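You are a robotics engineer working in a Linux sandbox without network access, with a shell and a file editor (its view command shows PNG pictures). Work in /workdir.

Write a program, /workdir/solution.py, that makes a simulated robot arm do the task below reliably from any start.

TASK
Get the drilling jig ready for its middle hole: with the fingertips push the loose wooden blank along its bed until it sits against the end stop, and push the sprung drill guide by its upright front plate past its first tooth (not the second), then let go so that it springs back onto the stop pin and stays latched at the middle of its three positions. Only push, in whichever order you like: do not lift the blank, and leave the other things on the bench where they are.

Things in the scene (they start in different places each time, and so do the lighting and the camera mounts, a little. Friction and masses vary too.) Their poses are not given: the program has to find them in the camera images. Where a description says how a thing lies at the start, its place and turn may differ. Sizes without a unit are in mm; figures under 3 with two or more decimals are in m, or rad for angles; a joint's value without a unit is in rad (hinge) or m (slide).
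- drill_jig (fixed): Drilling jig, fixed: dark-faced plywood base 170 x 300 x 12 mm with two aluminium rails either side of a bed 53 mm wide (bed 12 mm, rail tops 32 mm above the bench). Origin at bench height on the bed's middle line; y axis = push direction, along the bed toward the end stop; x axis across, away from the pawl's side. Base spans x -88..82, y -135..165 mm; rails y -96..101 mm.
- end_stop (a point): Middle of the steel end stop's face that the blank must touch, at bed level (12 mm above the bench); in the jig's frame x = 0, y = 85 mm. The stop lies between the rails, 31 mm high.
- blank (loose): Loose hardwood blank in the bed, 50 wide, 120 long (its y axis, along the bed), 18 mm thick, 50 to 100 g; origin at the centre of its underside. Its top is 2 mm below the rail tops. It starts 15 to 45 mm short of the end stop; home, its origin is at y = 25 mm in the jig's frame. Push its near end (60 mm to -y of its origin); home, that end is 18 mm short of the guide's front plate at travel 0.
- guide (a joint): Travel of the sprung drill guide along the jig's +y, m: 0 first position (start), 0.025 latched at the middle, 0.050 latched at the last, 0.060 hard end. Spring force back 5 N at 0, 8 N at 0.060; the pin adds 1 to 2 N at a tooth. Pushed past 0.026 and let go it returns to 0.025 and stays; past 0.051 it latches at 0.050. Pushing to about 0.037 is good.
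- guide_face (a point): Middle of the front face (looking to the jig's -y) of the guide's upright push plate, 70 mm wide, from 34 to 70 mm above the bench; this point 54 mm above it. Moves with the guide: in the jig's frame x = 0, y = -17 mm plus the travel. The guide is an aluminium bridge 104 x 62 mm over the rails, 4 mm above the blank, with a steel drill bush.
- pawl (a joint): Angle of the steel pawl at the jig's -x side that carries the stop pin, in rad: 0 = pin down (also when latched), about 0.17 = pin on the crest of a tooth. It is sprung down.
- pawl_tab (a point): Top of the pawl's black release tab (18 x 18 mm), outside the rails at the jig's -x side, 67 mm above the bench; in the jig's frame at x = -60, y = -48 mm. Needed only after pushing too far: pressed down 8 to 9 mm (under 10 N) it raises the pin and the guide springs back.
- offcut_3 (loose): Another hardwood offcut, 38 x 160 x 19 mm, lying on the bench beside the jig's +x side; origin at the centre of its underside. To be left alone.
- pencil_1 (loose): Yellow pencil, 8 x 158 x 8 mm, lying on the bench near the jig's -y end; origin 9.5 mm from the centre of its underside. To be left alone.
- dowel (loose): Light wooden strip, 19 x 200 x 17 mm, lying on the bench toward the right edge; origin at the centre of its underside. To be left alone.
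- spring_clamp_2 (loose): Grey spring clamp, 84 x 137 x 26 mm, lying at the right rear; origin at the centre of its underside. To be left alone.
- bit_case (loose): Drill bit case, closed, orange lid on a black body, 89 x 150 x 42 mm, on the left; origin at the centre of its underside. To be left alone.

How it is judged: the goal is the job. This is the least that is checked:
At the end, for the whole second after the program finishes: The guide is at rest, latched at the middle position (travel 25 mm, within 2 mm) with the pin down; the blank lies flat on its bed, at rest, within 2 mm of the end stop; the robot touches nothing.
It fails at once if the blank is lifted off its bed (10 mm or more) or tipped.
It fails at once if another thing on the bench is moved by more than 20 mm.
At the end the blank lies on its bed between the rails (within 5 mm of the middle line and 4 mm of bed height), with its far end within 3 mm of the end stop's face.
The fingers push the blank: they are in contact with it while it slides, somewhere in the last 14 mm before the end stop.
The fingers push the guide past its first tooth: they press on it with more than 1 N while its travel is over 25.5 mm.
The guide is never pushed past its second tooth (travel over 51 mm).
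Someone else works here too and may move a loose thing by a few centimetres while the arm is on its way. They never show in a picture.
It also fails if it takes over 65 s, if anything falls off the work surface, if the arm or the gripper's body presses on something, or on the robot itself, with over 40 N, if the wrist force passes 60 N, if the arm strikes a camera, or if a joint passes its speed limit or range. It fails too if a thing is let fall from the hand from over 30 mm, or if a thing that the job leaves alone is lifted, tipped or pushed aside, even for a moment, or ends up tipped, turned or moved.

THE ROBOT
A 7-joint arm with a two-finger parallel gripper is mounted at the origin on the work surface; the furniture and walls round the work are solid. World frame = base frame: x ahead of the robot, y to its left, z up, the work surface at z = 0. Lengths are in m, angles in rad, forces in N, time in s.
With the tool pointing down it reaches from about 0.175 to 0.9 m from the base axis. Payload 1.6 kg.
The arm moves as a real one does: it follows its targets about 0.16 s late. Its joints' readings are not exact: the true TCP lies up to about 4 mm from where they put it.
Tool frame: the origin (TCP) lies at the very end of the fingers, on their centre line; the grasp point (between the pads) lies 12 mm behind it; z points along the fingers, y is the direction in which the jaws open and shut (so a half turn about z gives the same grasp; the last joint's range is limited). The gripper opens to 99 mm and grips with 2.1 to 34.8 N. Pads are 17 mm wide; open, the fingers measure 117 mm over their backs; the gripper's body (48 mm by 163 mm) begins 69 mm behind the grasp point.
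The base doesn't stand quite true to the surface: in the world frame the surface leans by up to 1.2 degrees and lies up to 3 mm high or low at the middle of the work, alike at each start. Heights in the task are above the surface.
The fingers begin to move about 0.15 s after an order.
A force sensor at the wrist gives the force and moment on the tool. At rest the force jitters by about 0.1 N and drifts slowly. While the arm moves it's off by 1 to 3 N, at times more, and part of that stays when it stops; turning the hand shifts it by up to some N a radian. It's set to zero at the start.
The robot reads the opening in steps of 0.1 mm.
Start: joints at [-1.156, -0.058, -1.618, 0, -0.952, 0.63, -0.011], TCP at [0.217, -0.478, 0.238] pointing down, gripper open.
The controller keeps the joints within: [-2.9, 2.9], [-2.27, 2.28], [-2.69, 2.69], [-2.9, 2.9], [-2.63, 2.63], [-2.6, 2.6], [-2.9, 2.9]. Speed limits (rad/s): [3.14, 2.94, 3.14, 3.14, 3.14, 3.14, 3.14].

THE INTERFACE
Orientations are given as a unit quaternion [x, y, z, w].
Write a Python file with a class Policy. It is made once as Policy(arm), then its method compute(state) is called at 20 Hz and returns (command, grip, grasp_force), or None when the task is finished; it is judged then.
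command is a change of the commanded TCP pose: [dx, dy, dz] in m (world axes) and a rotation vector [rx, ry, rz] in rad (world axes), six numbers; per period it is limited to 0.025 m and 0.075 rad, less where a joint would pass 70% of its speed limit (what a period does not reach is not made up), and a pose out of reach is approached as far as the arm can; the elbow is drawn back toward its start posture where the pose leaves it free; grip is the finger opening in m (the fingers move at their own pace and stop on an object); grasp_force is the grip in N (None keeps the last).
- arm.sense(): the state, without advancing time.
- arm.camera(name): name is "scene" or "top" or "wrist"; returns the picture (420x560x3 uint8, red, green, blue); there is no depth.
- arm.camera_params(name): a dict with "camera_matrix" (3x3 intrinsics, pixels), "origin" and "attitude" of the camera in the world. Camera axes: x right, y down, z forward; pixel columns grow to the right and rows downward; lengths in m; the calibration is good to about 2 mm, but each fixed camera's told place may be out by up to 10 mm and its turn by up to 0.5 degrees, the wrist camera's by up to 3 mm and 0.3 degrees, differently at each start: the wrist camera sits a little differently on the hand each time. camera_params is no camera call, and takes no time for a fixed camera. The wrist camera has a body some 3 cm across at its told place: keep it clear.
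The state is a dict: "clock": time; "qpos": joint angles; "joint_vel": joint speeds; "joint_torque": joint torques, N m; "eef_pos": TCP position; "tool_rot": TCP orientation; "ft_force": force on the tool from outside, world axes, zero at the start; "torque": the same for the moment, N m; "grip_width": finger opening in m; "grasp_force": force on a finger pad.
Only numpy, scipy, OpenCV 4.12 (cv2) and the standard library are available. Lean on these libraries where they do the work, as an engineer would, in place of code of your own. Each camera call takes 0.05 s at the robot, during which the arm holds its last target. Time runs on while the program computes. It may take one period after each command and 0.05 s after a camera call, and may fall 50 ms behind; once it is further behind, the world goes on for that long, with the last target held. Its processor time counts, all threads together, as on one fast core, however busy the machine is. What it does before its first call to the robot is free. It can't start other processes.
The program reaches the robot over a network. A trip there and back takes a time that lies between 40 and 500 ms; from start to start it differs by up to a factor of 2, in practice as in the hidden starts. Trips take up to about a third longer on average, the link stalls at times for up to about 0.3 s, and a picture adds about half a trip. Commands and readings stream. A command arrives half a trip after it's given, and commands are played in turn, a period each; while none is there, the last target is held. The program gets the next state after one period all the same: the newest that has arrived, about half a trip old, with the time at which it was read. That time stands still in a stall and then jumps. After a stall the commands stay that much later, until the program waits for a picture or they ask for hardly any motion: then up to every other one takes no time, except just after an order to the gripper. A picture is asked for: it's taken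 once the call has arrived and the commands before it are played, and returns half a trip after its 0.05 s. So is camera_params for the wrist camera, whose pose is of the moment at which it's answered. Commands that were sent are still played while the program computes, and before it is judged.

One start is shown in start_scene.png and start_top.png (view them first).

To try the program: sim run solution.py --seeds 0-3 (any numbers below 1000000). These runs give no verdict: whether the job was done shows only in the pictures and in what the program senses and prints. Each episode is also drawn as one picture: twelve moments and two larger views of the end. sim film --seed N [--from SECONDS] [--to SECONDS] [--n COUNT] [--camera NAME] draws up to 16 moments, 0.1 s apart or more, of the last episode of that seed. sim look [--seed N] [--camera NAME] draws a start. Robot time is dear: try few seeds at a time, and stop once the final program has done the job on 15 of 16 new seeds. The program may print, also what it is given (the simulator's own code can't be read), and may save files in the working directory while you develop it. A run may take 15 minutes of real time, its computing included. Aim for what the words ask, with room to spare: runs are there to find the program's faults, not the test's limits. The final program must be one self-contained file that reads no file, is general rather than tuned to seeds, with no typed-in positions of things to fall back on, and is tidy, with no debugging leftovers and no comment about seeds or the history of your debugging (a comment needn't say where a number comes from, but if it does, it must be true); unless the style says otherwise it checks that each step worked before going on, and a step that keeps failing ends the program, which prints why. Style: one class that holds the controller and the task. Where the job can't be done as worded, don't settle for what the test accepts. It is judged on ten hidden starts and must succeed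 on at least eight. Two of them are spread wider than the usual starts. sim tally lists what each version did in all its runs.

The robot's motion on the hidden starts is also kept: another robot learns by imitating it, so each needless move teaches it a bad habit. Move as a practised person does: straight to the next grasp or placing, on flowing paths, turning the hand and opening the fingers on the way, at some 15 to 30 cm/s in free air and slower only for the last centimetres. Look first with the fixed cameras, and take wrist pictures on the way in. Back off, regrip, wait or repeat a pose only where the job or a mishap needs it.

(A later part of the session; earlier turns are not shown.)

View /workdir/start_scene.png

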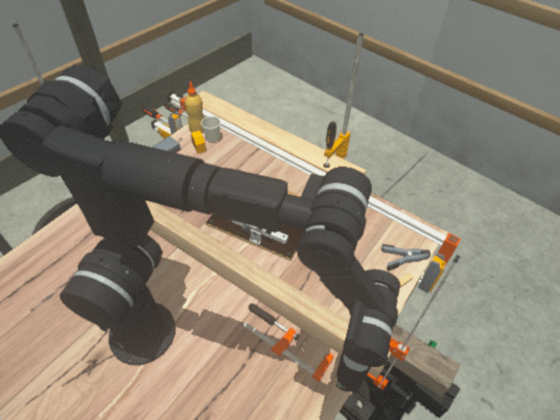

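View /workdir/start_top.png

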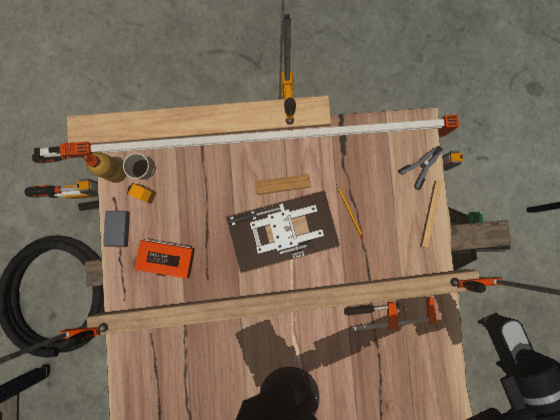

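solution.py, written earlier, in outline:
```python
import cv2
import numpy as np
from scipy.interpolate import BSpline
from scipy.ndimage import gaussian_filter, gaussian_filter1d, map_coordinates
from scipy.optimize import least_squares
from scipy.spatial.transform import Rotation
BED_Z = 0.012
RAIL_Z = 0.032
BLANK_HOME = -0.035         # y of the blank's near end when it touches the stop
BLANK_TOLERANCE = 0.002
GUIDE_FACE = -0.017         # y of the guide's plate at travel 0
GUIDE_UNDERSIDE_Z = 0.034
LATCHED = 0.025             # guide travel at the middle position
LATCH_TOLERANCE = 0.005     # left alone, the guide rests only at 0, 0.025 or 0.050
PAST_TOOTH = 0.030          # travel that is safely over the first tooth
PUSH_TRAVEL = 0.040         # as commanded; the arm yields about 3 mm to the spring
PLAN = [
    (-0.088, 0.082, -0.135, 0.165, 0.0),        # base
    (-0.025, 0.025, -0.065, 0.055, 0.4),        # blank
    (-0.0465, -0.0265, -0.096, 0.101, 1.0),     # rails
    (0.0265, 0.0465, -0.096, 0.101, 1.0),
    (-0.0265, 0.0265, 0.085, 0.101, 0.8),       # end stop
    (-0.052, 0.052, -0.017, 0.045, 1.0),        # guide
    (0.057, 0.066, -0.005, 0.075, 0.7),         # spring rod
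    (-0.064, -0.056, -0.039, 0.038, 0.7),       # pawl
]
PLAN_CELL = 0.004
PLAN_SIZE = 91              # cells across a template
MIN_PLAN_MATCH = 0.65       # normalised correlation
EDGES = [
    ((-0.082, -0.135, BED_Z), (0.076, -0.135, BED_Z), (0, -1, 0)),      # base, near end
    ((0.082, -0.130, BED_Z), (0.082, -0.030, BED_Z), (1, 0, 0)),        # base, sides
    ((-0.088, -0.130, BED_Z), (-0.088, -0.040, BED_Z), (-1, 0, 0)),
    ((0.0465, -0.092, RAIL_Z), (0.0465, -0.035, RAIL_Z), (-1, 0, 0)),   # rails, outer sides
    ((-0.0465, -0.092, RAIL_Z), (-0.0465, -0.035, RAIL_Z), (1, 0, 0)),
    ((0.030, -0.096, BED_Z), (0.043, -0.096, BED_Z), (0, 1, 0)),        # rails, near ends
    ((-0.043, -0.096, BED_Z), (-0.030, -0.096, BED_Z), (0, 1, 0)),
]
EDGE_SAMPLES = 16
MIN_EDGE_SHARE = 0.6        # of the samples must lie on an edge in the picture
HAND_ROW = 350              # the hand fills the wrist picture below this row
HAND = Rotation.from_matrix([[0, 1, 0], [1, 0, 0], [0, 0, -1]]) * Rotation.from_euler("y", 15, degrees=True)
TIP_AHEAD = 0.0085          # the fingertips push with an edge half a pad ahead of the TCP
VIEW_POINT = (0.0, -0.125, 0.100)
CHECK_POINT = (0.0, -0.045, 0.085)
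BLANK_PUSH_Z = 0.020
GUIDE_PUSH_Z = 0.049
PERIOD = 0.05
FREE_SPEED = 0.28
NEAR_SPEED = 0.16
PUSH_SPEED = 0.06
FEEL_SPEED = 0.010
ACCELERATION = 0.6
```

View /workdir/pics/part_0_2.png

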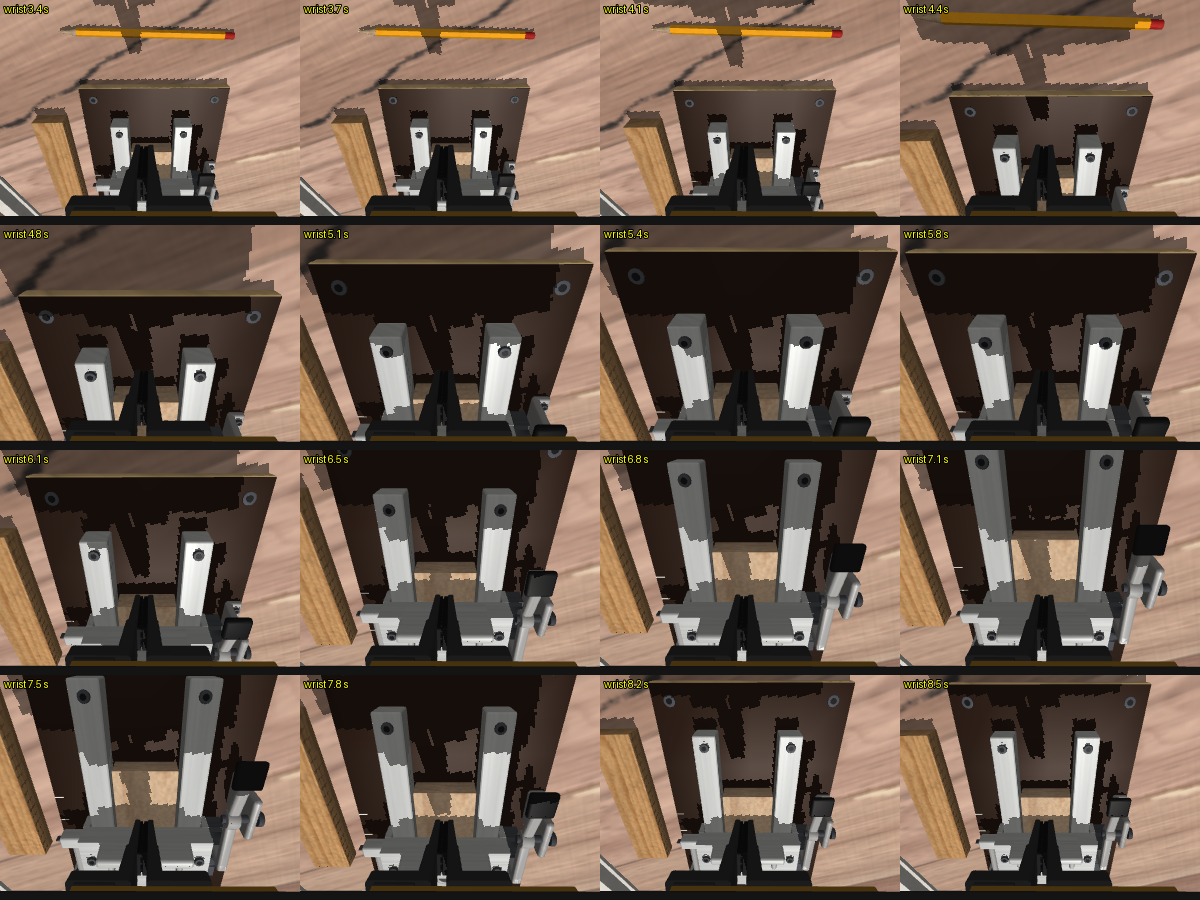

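```bash
cd /workdir; cat > dev/prof.py <<'E'
import sys,glob,pickle,numpy as np,cv2
sys.path.insert(0,'/workdir')
import solution as S
from scipy.ndimage import gaussian_filter,gaussian_filter1d
from scipy.spatial.transform import Rotation as R
class A:
    def __init__(s,calls): s.calls=list(calls)
    def nx(s,f):
        c=s.calls.pop(0); assert c[0]==f,(c[0],f); return c[2]
    def sense(s): return s.nx('sense')
    def camera(s,n): return s.nx('camera')
    def camera_params(s,n): return s.nx('camera_params')
plans=None
def load(f):
    global plans
    log,calls=pickle.load(open(f,'rb'))
    if plans is not None: S.Policy.draw_plan=staticmethod(lambda y:plans[y])
    p=S.Policy(A(calls)); plans={y:(a,b) for y,a,b in p.plans}
    p.find_jig();p.read_wrist_mount();p.top=(p.jig_pos,p.jig_rot);out=[]
    while p.arm.calls:
        pic,cam=p.wrist_picture()
        pos,rot,sh=p.fit_jig(pic,cam,*(p.search_jig(pic,cam) if not out else (p.jig_pos,p.jig_rot)))
        p.jig_pos,p.jig_rot=pos,rot;out.append((pic,cam,pos,rot))
    return p,out,calls
if __name__=='__main__':
  rows=[]
  for f in sorted(glob.glob('dev/logs/*'))[int(sys.argv[1]):][:6]:
    p,out,_=load(f);row=[]
    for pic,cam,pos,rot in out[:2]:
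        p.jig_pos,p.jig_rot=pos,rot
        xs,ys=np.linspace(-.022,.022,23),np.arange(-.131,.06,.00025)
        g=np.stack(np.meshgrid(xs,ys,[.012]),-1).reshape(-1,3);px=p.project(cam,p.to_world(g))
        sm=gaussian_filter(pic,(1,1,0));G,B=sm[...,1],sm[...,2]
        pr=lambda im:np.percentile(p.sample(im,px).reshape(len(ys),-1),80,axis=1)
        a=np.log(np.maximum(pr(G-B),0)+8);b=pr((G-B)/(G+B+40))
        c=np.full((200,len(ys)//2,3),255,np.uint8)
        for v,col in ((190-(a-2)*80,(255,0,0)),(170-b*900,(0,0,255))):
            ok=np.isfinite(v);cv2.polylines(c,[np.c_[np.arange(len(ys))/2,v][ok].astype(np.int32)],False,col)
        row+=[cv2.resize(pic[100:,100:460,::-1].astype(np.uint8),(288,200)),c]
    rows.append(np.hstack(row))
  cv2.imwrite('/tmp/c.png',np.vstack(rows))
E
python3 dev/prof.py 0
```

View /tmp/c.png

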